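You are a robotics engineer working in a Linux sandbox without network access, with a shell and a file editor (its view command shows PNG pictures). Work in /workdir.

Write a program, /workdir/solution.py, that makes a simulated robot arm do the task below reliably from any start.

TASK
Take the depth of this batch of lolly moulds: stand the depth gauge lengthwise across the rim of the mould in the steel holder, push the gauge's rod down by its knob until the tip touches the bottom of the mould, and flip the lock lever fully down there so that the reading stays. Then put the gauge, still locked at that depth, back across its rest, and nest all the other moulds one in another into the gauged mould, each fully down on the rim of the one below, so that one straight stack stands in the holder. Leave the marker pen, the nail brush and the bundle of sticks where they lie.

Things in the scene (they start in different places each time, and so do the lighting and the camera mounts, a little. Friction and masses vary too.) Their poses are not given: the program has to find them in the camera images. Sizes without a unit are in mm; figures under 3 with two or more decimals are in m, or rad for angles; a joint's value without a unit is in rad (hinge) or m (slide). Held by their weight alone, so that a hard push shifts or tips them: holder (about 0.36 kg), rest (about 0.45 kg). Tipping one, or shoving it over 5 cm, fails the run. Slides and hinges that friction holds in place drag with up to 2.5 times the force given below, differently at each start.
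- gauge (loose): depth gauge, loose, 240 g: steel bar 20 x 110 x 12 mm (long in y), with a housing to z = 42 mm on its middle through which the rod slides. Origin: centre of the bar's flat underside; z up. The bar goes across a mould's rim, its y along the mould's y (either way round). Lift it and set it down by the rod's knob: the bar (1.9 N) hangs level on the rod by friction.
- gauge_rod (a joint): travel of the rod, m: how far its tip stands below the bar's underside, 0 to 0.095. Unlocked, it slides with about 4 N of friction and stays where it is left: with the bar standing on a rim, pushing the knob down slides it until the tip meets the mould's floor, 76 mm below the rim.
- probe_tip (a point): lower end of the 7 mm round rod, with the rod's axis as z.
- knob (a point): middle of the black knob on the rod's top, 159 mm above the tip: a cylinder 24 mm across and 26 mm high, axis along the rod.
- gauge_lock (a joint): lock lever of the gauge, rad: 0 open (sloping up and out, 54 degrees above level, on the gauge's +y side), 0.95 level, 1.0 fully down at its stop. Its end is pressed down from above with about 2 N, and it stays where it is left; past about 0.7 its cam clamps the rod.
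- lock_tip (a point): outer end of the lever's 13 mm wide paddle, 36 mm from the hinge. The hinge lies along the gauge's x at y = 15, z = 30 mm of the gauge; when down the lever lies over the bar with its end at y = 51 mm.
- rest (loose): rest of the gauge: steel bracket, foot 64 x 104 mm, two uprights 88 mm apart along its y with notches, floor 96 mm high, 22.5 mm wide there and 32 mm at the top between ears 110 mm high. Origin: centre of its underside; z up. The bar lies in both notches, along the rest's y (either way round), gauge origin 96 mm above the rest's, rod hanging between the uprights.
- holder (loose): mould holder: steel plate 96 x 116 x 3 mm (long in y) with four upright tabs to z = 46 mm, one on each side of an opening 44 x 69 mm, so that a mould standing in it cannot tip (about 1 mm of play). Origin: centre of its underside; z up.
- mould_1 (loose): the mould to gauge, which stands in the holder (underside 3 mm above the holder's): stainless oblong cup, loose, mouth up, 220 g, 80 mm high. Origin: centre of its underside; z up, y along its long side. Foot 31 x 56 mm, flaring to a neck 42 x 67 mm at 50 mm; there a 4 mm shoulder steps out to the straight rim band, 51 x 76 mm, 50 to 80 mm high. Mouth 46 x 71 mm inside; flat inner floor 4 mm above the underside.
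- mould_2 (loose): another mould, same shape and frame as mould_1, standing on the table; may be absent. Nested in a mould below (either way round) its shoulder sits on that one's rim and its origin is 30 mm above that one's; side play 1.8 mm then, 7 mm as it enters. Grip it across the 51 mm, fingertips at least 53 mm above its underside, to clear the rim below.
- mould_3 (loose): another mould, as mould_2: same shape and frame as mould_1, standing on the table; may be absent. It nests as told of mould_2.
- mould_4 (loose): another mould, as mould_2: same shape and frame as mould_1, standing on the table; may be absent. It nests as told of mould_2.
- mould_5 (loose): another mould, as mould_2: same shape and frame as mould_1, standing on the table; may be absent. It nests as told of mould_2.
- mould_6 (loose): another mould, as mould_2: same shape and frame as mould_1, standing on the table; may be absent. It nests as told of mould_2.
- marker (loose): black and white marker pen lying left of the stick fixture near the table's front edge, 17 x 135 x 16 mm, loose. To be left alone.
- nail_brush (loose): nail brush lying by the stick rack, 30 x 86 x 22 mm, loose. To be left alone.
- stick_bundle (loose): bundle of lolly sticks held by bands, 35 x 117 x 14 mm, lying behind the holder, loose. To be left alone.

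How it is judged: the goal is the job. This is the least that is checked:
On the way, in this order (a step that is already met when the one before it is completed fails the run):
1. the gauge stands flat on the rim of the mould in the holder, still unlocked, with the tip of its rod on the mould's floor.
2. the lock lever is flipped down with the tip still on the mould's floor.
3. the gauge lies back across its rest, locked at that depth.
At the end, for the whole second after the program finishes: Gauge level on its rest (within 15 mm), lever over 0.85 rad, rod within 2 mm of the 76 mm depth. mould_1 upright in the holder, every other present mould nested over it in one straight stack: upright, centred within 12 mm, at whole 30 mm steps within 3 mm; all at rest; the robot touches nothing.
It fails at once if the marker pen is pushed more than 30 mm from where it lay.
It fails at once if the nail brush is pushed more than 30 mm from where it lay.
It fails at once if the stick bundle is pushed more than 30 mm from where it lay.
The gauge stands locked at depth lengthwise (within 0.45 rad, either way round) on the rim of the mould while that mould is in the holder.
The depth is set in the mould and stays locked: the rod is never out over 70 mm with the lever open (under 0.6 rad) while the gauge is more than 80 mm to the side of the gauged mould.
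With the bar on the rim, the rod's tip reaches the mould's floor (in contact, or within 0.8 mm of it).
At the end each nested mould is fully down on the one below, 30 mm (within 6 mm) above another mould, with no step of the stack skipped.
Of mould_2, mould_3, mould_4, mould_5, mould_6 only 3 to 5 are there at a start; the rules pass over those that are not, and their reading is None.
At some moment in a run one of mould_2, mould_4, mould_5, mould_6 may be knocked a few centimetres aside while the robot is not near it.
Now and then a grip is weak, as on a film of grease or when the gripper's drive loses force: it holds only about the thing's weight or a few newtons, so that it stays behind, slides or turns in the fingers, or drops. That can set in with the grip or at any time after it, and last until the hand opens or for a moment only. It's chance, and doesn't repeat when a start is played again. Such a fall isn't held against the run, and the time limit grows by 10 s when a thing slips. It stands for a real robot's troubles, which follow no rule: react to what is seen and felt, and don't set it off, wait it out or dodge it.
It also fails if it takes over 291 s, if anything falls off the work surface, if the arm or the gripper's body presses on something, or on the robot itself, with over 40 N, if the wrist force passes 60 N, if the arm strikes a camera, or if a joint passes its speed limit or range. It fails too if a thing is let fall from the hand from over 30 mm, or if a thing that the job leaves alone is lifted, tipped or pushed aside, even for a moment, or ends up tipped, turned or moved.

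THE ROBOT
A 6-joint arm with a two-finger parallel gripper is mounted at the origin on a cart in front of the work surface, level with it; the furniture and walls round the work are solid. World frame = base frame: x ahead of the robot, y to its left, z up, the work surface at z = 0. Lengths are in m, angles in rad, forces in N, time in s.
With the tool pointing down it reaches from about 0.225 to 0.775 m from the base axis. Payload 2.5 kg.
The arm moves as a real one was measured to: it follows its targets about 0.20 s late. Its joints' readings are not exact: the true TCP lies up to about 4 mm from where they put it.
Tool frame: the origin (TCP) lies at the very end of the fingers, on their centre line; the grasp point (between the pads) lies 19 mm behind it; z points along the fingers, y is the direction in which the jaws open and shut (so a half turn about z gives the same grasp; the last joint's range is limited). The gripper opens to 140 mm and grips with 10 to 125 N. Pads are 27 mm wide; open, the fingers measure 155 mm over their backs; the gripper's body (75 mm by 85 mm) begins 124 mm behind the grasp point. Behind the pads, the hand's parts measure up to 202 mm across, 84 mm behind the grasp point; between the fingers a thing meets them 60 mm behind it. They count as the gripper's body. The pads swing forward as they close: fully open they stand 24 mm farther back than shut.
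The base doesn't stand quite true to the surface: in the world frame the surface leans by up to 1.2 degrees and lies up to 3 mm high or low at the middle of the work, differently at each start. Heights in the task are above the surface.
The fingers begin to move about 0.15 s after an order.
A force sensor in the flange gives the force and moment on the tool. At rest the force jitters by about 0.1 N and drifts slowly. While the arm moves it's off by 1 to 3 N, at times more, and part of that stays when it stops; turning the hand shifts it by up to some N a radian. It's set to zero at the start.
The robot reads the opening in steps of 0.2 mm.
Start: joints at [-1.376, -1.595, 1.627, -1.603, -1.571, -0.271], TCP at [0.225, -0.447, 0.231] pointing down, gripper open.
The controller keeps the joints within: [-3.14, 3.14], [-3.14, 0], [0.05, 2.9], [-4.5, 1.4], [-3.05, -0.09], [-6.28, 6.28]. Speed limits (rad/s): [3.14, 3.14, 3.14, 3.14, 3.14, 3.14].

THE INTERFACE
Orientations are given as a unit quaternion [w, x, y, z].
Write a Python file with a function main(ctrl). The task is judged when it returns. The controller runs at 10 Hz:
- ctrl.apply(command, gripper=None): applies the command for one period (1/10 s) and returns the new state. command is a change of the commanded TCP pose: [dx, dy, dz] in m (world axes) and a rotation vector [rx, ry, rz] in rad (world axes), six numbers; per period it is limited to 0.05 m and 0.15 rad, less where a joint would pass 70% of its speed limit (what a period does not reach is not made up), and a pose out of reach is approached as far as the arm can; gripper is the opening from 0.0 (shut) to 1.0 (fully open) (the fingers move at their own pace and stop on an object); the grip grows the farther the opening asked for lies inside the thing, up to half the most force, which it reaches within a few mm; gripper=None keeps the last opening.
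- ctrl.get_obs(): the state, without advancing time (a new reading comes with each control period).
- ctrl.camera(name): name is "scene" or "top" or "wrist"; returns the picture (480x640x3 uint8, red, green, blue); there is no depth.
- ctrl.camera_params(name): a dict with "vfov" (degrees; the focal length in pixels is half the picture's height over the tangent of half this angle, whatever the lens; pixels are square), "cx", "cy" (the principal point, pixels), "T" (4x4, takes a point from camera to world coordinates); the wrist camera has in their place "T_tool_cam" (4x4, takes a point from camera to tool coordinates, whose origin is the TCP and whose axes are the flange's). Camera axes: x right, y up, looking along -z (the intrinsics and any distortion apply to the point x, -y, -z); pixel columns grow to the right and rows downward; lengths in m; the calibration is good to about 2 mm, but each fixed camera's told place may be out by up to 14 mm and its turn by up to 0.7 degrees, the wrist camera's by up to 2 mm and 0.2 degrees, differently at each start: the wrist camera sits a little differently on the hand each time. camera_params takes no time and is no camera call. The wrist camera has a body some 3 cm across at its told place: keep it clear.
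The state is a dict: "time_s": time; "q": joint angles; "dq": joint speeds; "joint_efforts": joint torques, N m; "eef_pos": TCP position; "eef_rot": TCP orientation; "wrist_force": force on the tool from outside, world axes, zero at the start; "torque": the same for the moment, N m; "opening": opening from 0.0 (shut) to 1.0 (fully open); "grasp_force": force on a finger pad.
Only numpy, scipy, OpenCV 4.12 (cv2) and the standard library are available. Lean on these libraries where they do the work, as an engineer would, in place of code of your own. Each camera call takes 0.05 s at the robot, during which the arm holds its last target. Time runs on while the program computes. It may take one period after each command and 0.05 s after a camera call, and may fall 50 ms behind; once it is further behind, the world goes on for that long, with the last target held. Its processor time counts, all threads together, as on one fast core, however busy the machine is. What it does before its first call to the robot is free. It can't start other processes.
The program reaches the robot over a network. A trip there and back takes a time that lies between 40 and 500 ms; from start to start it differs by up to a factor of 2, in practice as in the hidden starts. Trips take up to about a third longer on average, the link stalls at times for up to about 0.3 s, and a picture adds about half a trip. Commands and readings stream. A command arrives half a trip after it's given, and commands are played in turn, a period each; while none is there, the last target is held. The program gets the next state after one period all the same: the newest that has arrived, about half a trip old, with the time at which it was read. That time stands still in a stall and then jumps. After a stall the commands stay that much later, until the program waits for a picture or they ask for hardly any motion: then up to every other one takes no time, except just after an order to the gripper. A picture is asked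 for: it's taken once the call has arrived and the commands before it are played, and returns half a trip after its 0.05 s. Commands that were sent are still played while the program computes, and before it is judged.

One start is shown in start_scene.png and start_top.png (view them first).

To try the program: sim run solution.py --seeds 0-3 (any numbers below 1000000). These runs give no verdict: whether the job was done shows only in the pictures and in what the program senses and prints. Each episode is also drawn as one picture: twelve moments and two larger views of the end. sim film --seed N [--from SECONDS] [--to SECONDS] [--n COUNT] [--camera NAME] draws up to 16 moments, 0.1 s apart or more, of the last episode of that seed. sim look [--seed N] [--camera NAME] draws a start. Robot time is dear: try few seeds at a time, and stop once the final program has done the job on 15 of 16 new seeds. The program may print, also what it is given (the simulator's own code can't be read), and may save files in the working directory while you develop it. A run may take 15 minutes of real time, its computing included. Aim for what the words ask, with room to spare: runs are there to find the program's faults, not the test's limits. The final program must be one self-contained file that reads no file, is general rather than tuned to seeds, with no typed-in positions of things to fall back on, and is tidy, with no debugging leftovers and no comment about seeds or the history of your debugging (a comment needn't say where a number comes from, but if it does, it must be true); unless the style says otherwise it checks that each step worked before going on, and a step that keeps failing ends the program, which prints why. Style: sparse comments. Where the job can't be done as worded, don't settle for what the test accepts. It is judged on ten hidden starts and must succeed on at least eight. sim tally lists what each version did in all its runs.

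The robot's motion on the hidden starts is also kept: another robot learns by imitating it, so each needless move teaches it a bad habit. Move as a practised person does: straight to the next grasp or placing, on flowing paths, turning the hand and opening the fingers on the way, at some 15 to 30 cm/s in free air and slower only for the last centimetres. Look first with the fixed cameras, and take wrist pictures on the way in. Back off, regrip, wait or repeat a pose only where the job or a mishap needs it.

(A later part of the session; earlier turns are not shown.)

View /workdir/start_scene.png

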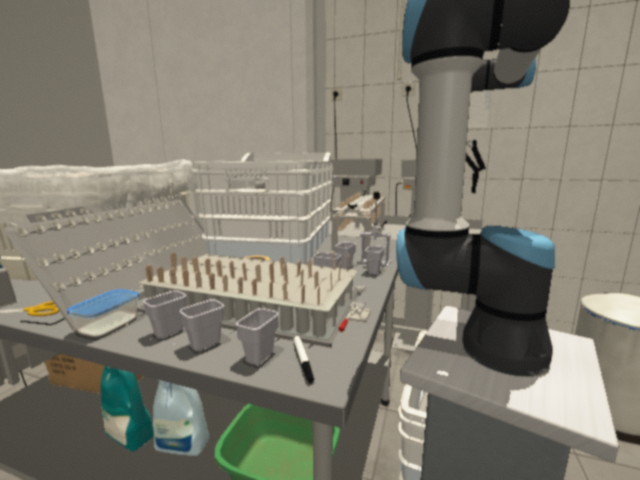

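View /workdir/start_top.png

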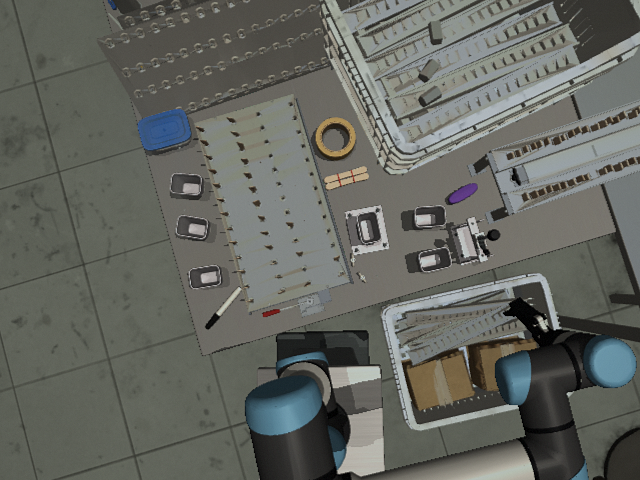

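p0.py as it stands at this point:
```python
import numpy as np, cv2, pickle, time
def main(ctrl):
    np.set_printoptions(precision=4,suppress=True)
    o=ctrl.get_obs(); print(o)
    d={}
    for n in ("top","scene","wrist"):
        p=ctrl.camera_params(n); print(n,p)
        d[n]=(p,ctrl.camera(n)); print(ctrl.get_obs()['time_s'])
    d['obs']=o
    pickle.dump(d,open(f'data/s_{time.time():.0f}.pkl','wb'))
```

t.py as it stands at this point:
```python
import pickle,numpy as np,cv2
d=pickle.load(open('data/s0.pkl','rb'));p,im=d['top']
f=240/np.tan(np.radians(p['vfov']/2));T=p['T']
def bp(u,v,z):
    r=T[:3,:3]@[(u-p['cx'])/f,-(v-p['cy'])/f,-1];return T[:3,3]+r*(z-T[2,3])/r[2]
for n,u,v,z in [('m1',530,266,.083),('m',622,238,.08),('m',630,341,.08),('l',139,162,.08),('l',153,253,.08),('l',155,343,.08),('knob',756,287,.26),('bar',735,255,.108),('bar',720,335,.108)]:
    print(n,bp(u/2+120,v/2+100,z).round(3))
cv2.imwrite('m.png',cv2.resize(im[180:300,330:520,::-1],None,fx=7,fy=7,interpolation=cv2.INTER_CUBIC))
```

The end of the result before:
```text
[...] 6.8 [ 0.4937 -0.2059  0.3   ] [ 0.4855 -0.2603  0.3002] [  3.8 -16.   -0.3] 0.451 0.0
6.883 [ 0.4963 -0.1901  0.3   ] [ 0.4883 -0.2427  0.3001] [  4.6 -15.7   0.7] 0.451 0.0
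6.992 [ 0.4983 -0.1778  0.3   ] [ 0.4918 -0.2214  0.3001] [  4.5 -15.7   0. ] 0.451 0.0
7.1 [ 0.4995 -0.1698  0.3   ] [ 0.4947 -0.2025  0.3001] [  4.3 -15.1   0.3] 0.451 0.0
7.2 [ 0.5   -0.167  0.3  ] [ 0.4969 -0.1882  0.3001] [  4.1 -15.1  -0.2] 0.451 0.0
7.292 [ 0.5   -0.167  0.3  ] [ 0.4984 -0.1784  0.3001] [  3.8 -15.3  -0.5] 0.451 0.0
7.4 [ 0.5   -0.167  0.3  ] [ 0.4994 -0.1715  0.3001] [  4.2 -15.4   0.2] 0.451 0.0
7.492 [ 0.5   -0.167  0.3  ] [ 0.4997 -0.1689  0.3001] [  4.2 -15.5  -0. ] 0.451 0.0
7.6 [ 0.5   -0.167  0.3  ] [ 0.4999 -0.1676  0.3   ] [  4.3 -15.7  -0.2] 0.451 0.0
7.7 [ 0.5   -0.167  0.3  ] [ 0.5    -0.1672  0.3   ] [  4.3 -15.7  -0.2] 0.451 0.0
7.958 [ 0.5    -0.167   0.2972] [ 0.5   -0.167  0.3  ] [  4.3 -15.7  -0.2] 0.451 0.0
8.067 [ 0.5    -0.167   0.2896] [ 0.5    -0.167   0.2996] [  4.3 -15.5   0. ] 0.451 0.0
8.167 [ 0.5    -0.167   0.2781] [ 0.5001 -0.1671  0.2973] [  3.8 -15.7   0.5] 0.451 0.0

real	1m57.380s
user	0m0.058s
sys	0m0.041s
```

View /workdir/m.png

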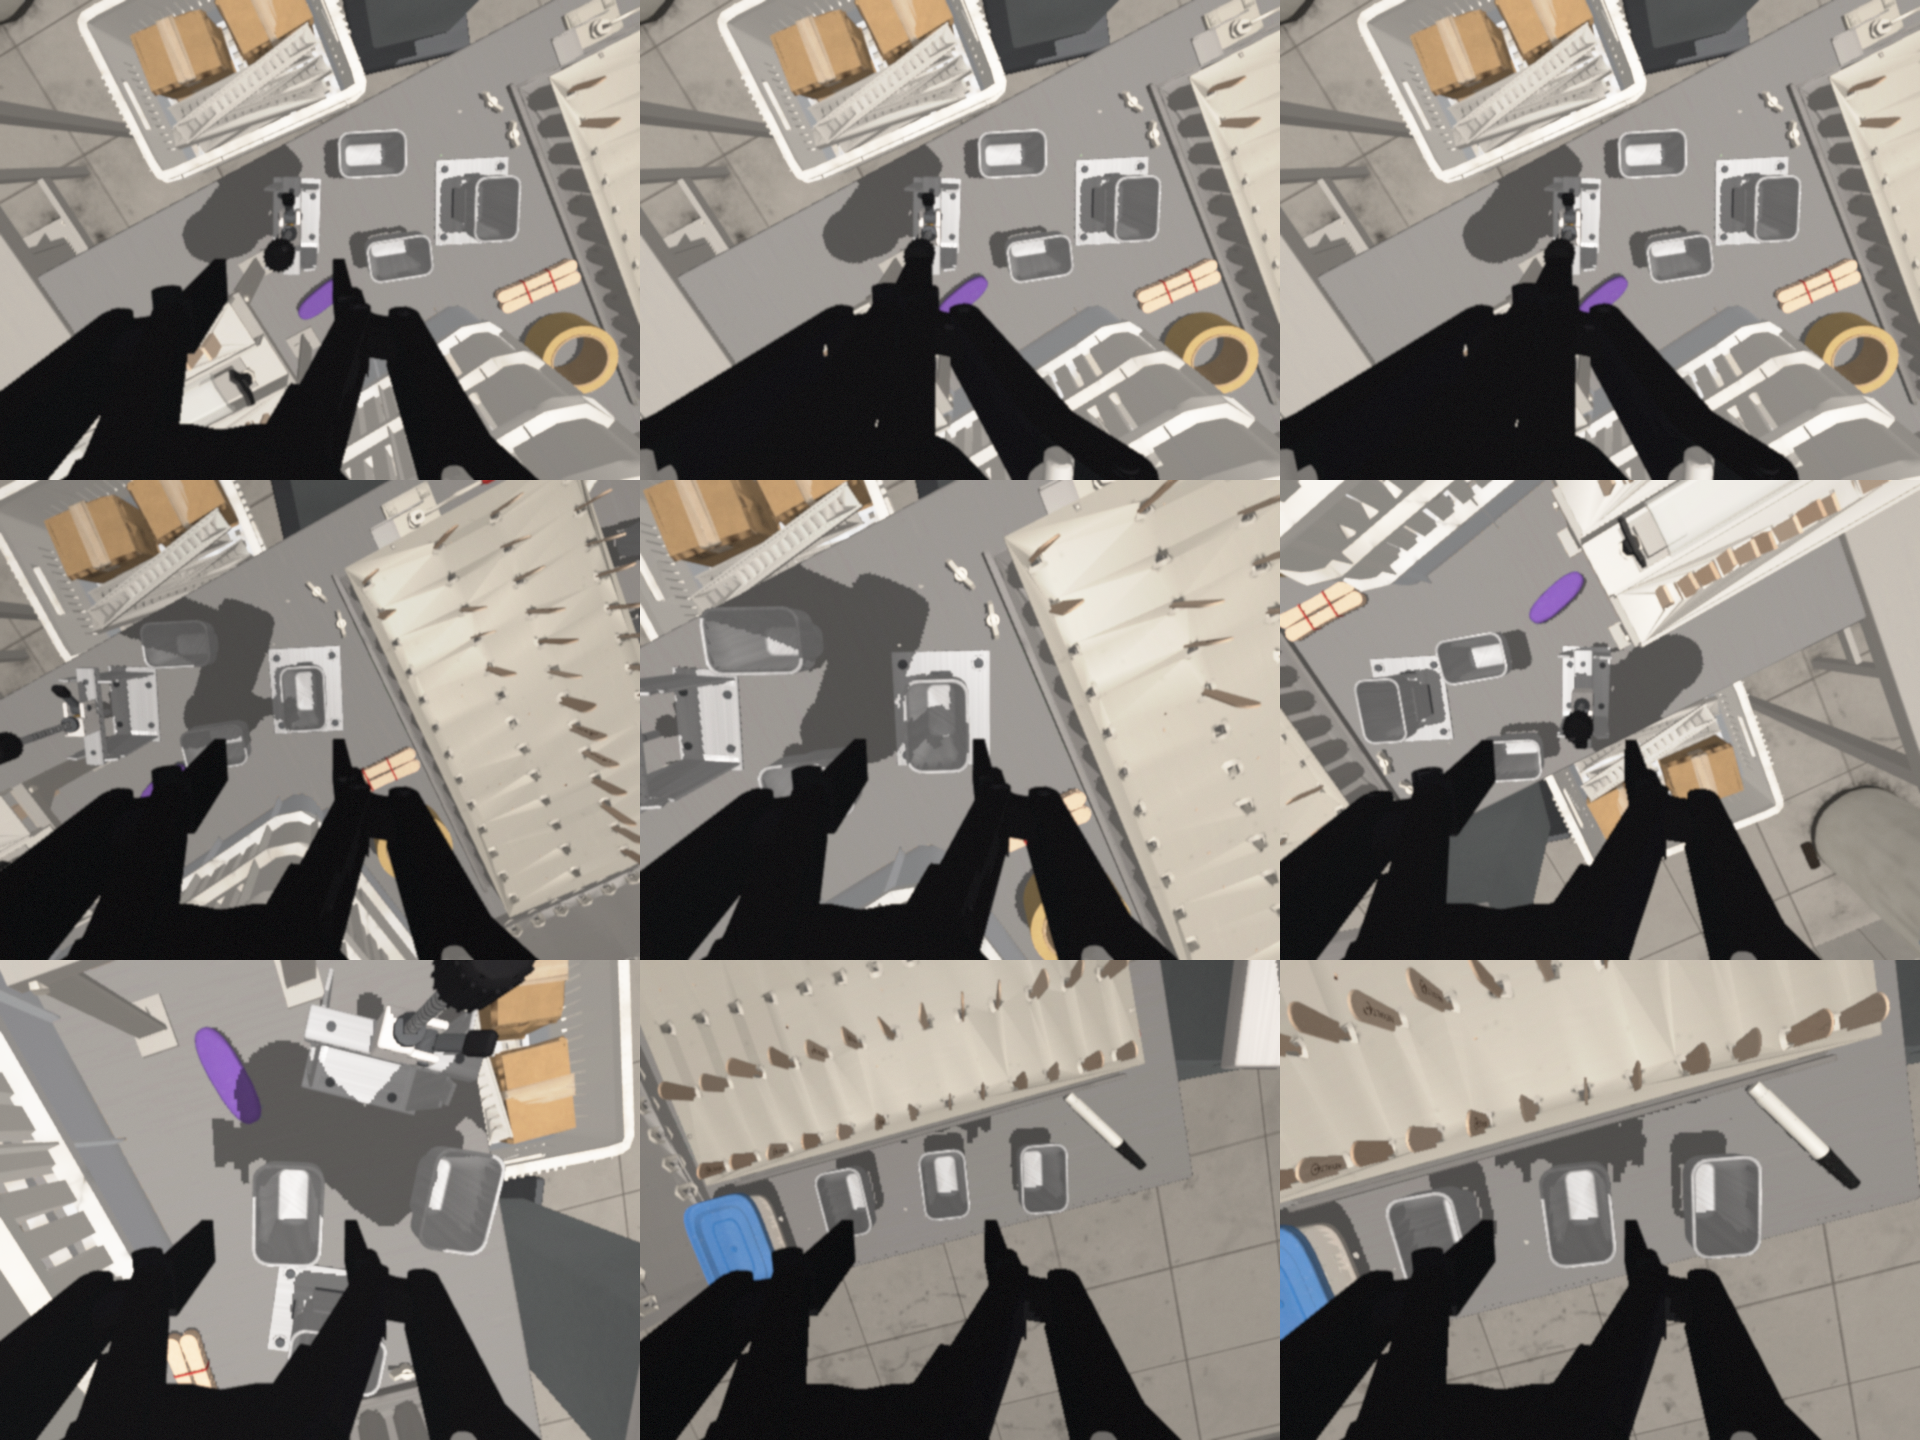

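```bash
cd /workdir; python3 -c "
import pickle,cv2,numpy as np
p,pics,log=pickle.load(open('data/w0.pkl','rb'))
ims=[x[1][:,:,::-1] for x in pics]
def c(i,x,y,s=150): return cv2.resize(ims[i][y:y+s,x:x+s],(750,750),interpolation=cv2.INTER_CUBIC)
cv2.imwrite('m.png',np.vstack([np.hstack([c(0,210,150),c(3,0,170),c(5,230,140)]),np.hstack([c(4,220,160),c(6,215,175),c(6,290,0,220)])]))
"
```

View /workdir/m.png

View /workdir/pics/film_2_0.png

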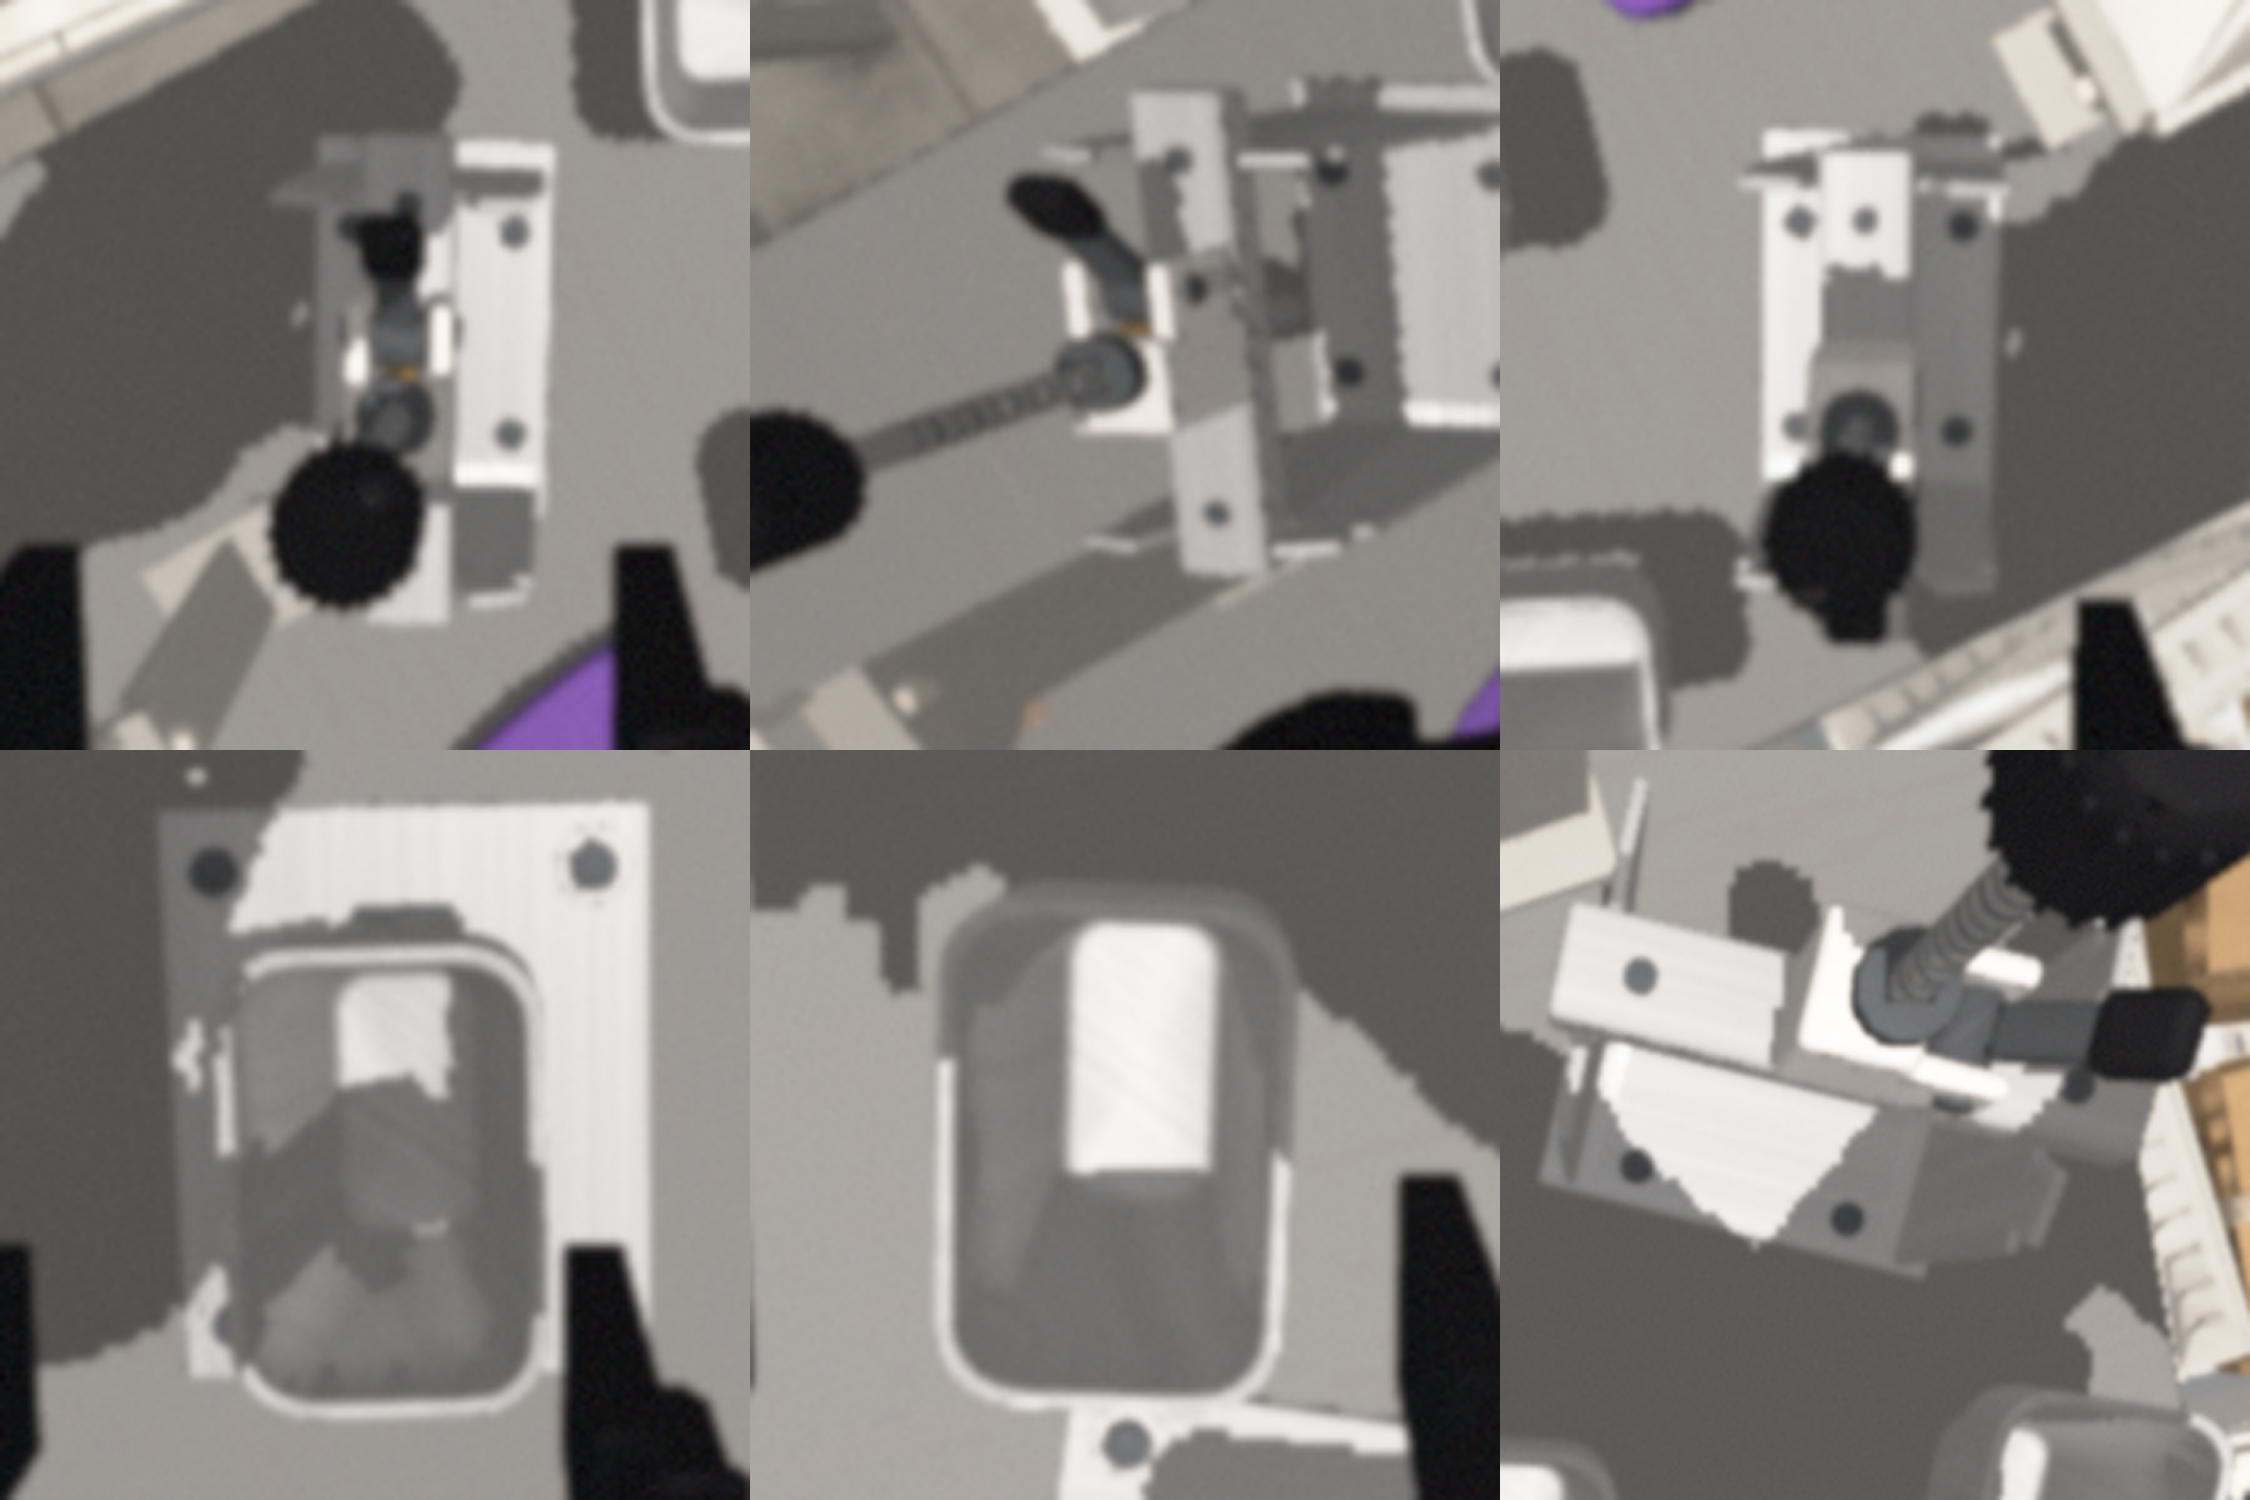

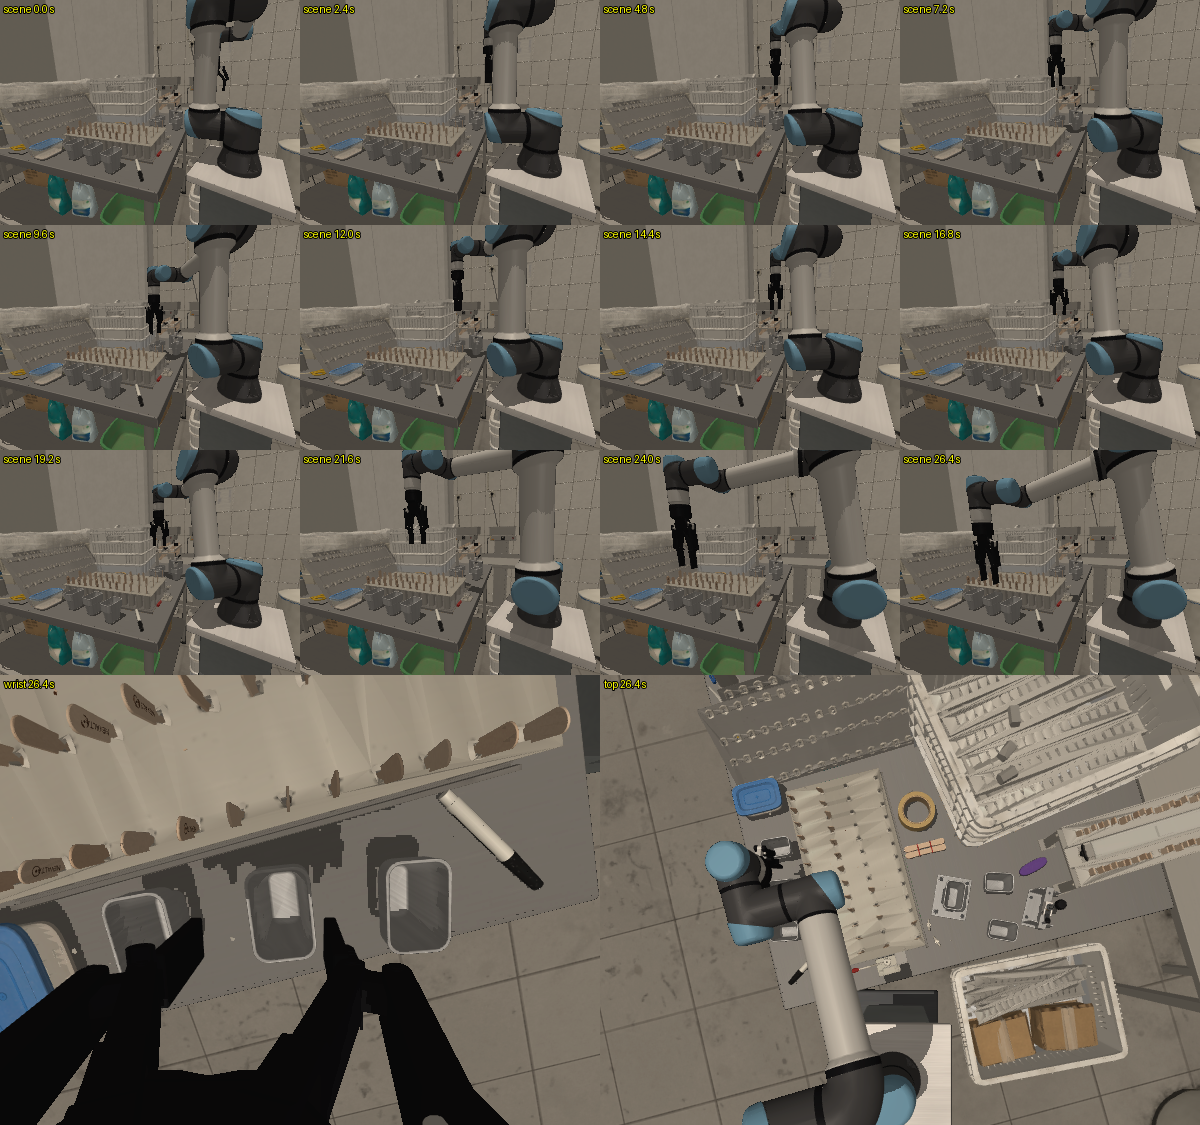

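```bash
cd /workdir; cat > p0.py <<'E'
import numpy as np, cv2, pickle, time
def main(ctrl):
    d={n:(ctrl.camera_params(n),ctrl.camera(n)) for n in ("top","scene","wrist")}
    d['obs']=ctrl.get_obs()
    k=f"{d['top'][0]['cx']:.2f}_{d['top'][0]['T'][0,3]:.4f}"
    print(k,d['obs']['time_s'],d['wrist'][0]['T_tool_cam'][:3,3])
    pickle.dump(d,open(f'data/s_{k}.pkl','wb'))
E
time sim run p0.py --seeds 1-11 | grep -v peaks
cat > t.py <<'E'
import pickle,numpy as np,cv2
from scipy.spatial.transform import Rotation as Rot
p,pics,log=pickle.load(open('data/w0.pkl','rb'))
f=240/np.tan(np.radians(p['vfov']/2))
def rect(i,c,yaw,z,s=.07,res=.0002):
    _,im,o=pics[i];T=np.eye(4);T[:3,:3]=Rot.from_quat(o['eef_rot'],scalar_first=True).as_matrix();T[:3,3]=o['eef_pos'];T=T@p['T_tool_cam']
    a=np.arange(-s,s,res);u,v=np.meshgrid(a,-a);yaw=np.radians(yaw)
    W=np.stack([c[0]+u*np.cos(yaw)-v*np.sin(yaw),c[1]+u*np.sin(yaw)+v*np.cos(yaw),z+0*u],-1)
    q=(W-T[:3,3])@T[:3,:3]
    r=cv2.remap(im[:,:,::-1].copy(),(p['cx']+f*q[...,0]/-q[...,2]).astype('f'),(p['cy']+f*q[...,1]/q[...,2]).astype('f'),cv2.INTER_CUBIC)
    for k in range(0,700,50):
        for j in range(0,700,50): cv2.circle(r,(k,j),2 if (k,j)!=(350,350) else 4,(0,0,255),-1)
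    return r
g=(.464,-.389)
cv2.imwrite('m.png',np.vstack([np.hstack([rect(0,g,78,.003),rect(5,g,78,.003),rect(3,g,78,.108)]),np.hstack([rect(3,(.5,-.167),80,.003),rect(6,(.536,-.28),0,.08),rect(6,g,78,.108)])]))
E
python3 t.py
```

View /workdir/m.png

```text
seed 1: ran (1.67 s)
  printed:
    323.27_0.4017 0.35 [ 0.07243525  0.02358356 -0.22386863]
seed 2: ran (1.91 s)
  printed:
    323.27_0.3653 0.5667 [ 0.07243443  0.02358075 -0.22386831]
seed 3: ran (1.66 s)
  printed:
    323.27_0.3552 0.3417 [ 0.07243498  0.02358263 -0.22386846]
seed 4: ran (1.72 s)
  printed:
    323.27_0.3983 0.375 [ 0.07243553  0.02358455 -0.22386883]
seed 5: ran (1.91 s)
  printed:
    323.27_0.3587 0.575 [ 0.07243441  0.02358068 -0.22386784]
seed 6: ran (1.7 s)
  printed:
    323.27_0.3838 0.375 [ 0.07243521  0.02358344 -0.22386876]
seed 7: ran (1.72 s)
  printed:
    323.27_0.3629 0.3917 [ 0.07243556  0.02358468 -0.22387043]
seed 8: ran (1.73 s)
  printed:
    323.27_0.3672 0.4083 [ 0.07243437  0.02358053 -0.22386909]
seed 9: ran (1.68 s)
  printed:
    323.27_0.3809 0.35 [ 0.07243495  0.02358253 -0.22386578]
seed 10: ran (1.76 s)
  printed:
    323.27_0.3917 0.425 [ 0.07243522  0.02358345 -0.22386741]
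seed 11: ran (1.8 s)
  printed:
    323.27_0.3433 0.4583 [ 0.07243482  0.02358208 -0.22386948]
11 run

real	0m47.029s
user	0m0.069s
sys	0m0.023s
```

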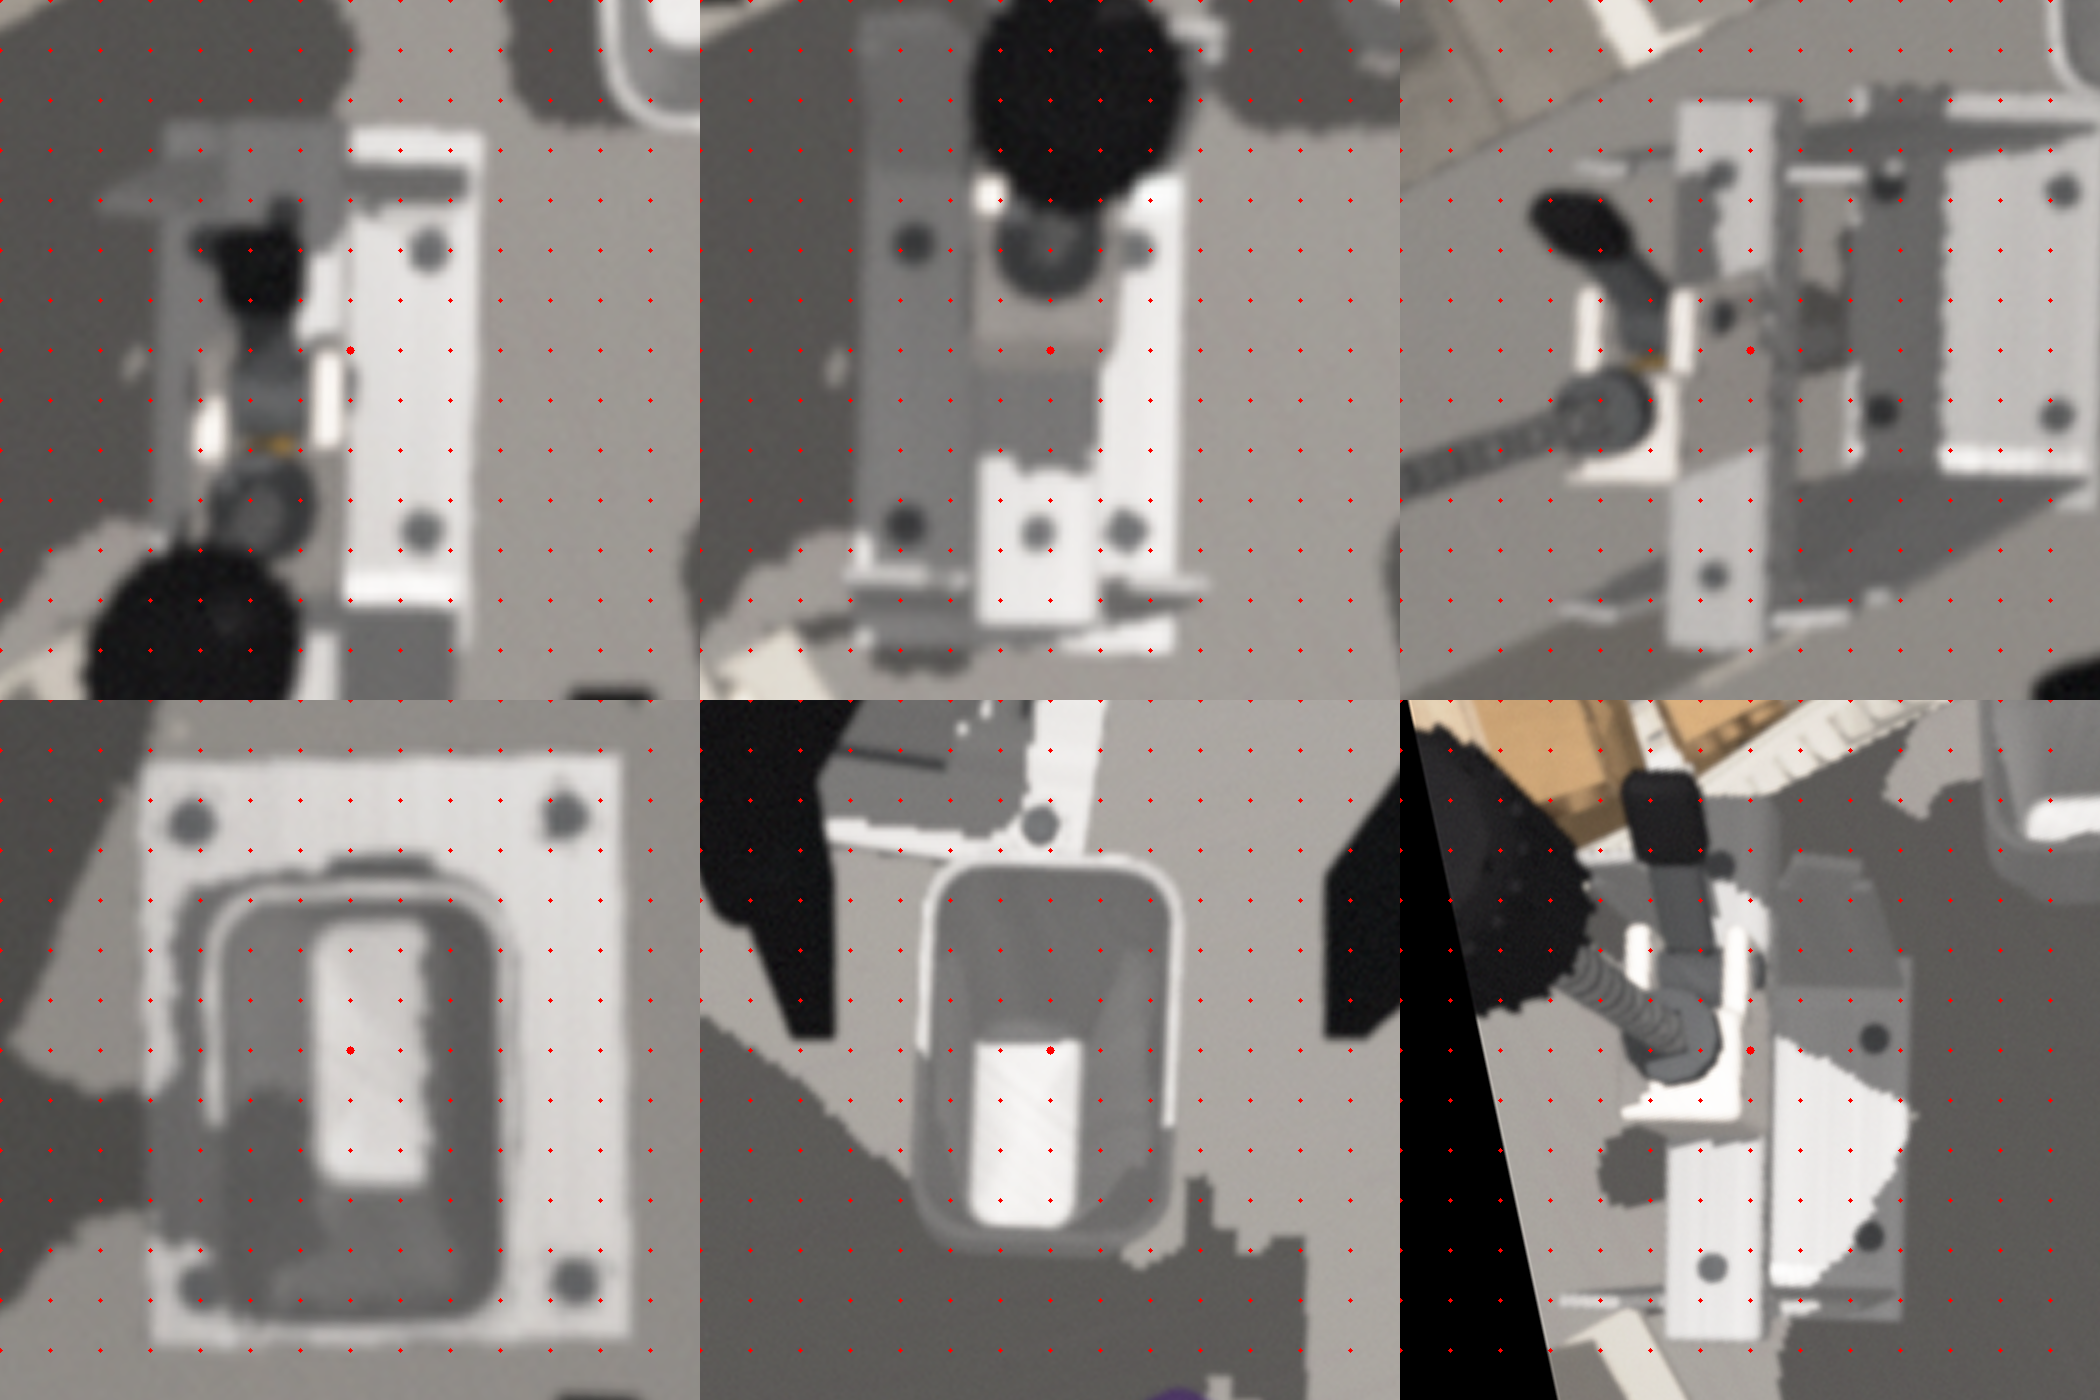

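```bash
cd /workdir; cat > t.py <<'E'
import pickle,numpy as np,cv2,glob
np.set_printoptions(precision=2,suppress=True)
rows=[];res=[]
for fn in sorted(glob.glob('data/s*.pkl')):
    d=pickle.load(open(fn,'rb'));p,im=d['wrist'];f=240/np.tan(np.radians(p['vfov']/2));T=p['T_tool_cam']
    g=im.astype('f').mean(2)
    def edge(pr,o):
        dd=np.abs(np.diff(pr));k=dd.argmax();a,b,c=dd[k-1:k+2];return o+k+.5+.5*(a-c)/(a-2*b+c)
    uL=edge(g[280:288,135:160].mean(0),135);uR=edge(g[280:288,395:413].mean(0),395)
    vL=edge(g[258:282,int(uL)-8:int(uL)-4].mean(1),258);vR=edge(g[258:282,int(uR)+4:int(uR)+8].mean(1),258)
    def bp(u,v,z=-.024):
        r=T[:3,:3]@[(u-p['cx'])/f,-(v-p['cy'])/f,-1];return 1e3*(T[:3,3]+r*(z-T[2,3])/r[2])
    a,b=bp(uL,vL),bp(uR,vR);print(fn,np.array([uL,uR,vL,vR]),a,b,(a+b)/2,(b-a)[1]);res.append([*(a+b)/2,*(b-a)])
    rows.append(np.hstack([im[255:335,90:170,::-1],im[255:335,385:465,::-1]]))
print(np.mean(res,0),np.std(res,0))
cv2.imwrite('m.png',cv2.resize(np.vstack([np.hstack(rows[i:i+3]) for i in range(0,12,3)]),None,fx=3,fy=3))
E
python3 t.py
```

View /workdir/m.png

```text
data/s0.pkl [146.79 404.06 268.44 268.46] [ 12.85 -69.64 -24.  ] [ 12.97  70.31 -24.  ] [ 12.91   0.34 -24.  ] 139.94550944746211
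data/s_323.27_0.3433.pkl [148.81 404.21 267.7  268.51] [ 13.27 -68.5  -24.  ] [ 12.93  70.39 -24.  ] [ 13.1    0.95 -24.  ] 138.896124045979
data/s_323.27_0.3552.pkl [145.7  403.68 266.49 266.56] [ 13.95 -70.13 -24.  ] [ 14.04  70.05 -24.  ] [ 14.    -0.04 -24.  ] 140.17593951822957
data/s_323.27_0.3587.pkl [148.16 404.04 262.59 263.41] [ 16.15 -68.58 -24.  ] [ 15.81  70.16 -24.  ] [ 15.98   0.79 -24.  ] 138.74088936763866
data/s_323.27_0.3629.pkl [145.3  402.7  266.61 266.46] [ 13.88 -70.35 -24.  ] [ 14.09  69.52 -24.  ] [ 13.99  -0.41 -24.  ] 139.87023319783975
data/s_323.27_0.3653.pkl [147.67 404.03 267.78 268.48] [ 13.22 -69.13 -24.  ] [ 12.95  70.29 -24.  ] [ 13.09   0.58 -24.  ] 139.4212767877019
data/s_323.27_0.3672.pkl [145.3  402.17 266.57 267.42] [ 13.91 -70.35 -24.  ] [ 13.55  69.25 -24.  ] [ 13.73  -0.55 -24.  ] 139.60041931687584
data/s_323.27_0.3809.pkl [147.88 404.73 265.46 265.15] [ 14.53 -68.89 -24.  ] [ 14.83  70.58 -24.  ] [ 14.68   0.85 -24.  ] 139.46918497232556
data/s_323.27_0.3838.pkl [146.31 405.06 267.24 266.46] [ 13.53 -69.83 -24.  ] [ 14.1  70.8 -24. ] [ 13.81   0.48 -24.  ] 140.62847750671722
data/s_323.27_0.3917.pkl [144.84 400.09 267.46 267.47] [ 13.4  -70.64 -24.  ] [ 13.52  68.12 -24.  ] [ 13.46  -1.26 -24.  ] 138.76554624031922
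data/s_323.27_0.3983.pkl [147.78 402.59 264.56 264.2 ] [ 15.04 -68.89 -24.  ] [ 15.37  69.4  -24.  ] [ 15.21   0.25 -24.  ] 138.28560503681697
data/s_323.27_0.4017.pkl [143.74 400.69 267.48 267.24] [ 13.39 -71.24 -24.  ] [ 13.65  68.44 -24.  ] [ 13.52  -1.4  -24.  ] 139.68370330816091
[ 13.96   0.05 -24.     0.06 139.46   0.  ] [0.88 0.76 0.   0.3  0.65 0.  ]
```

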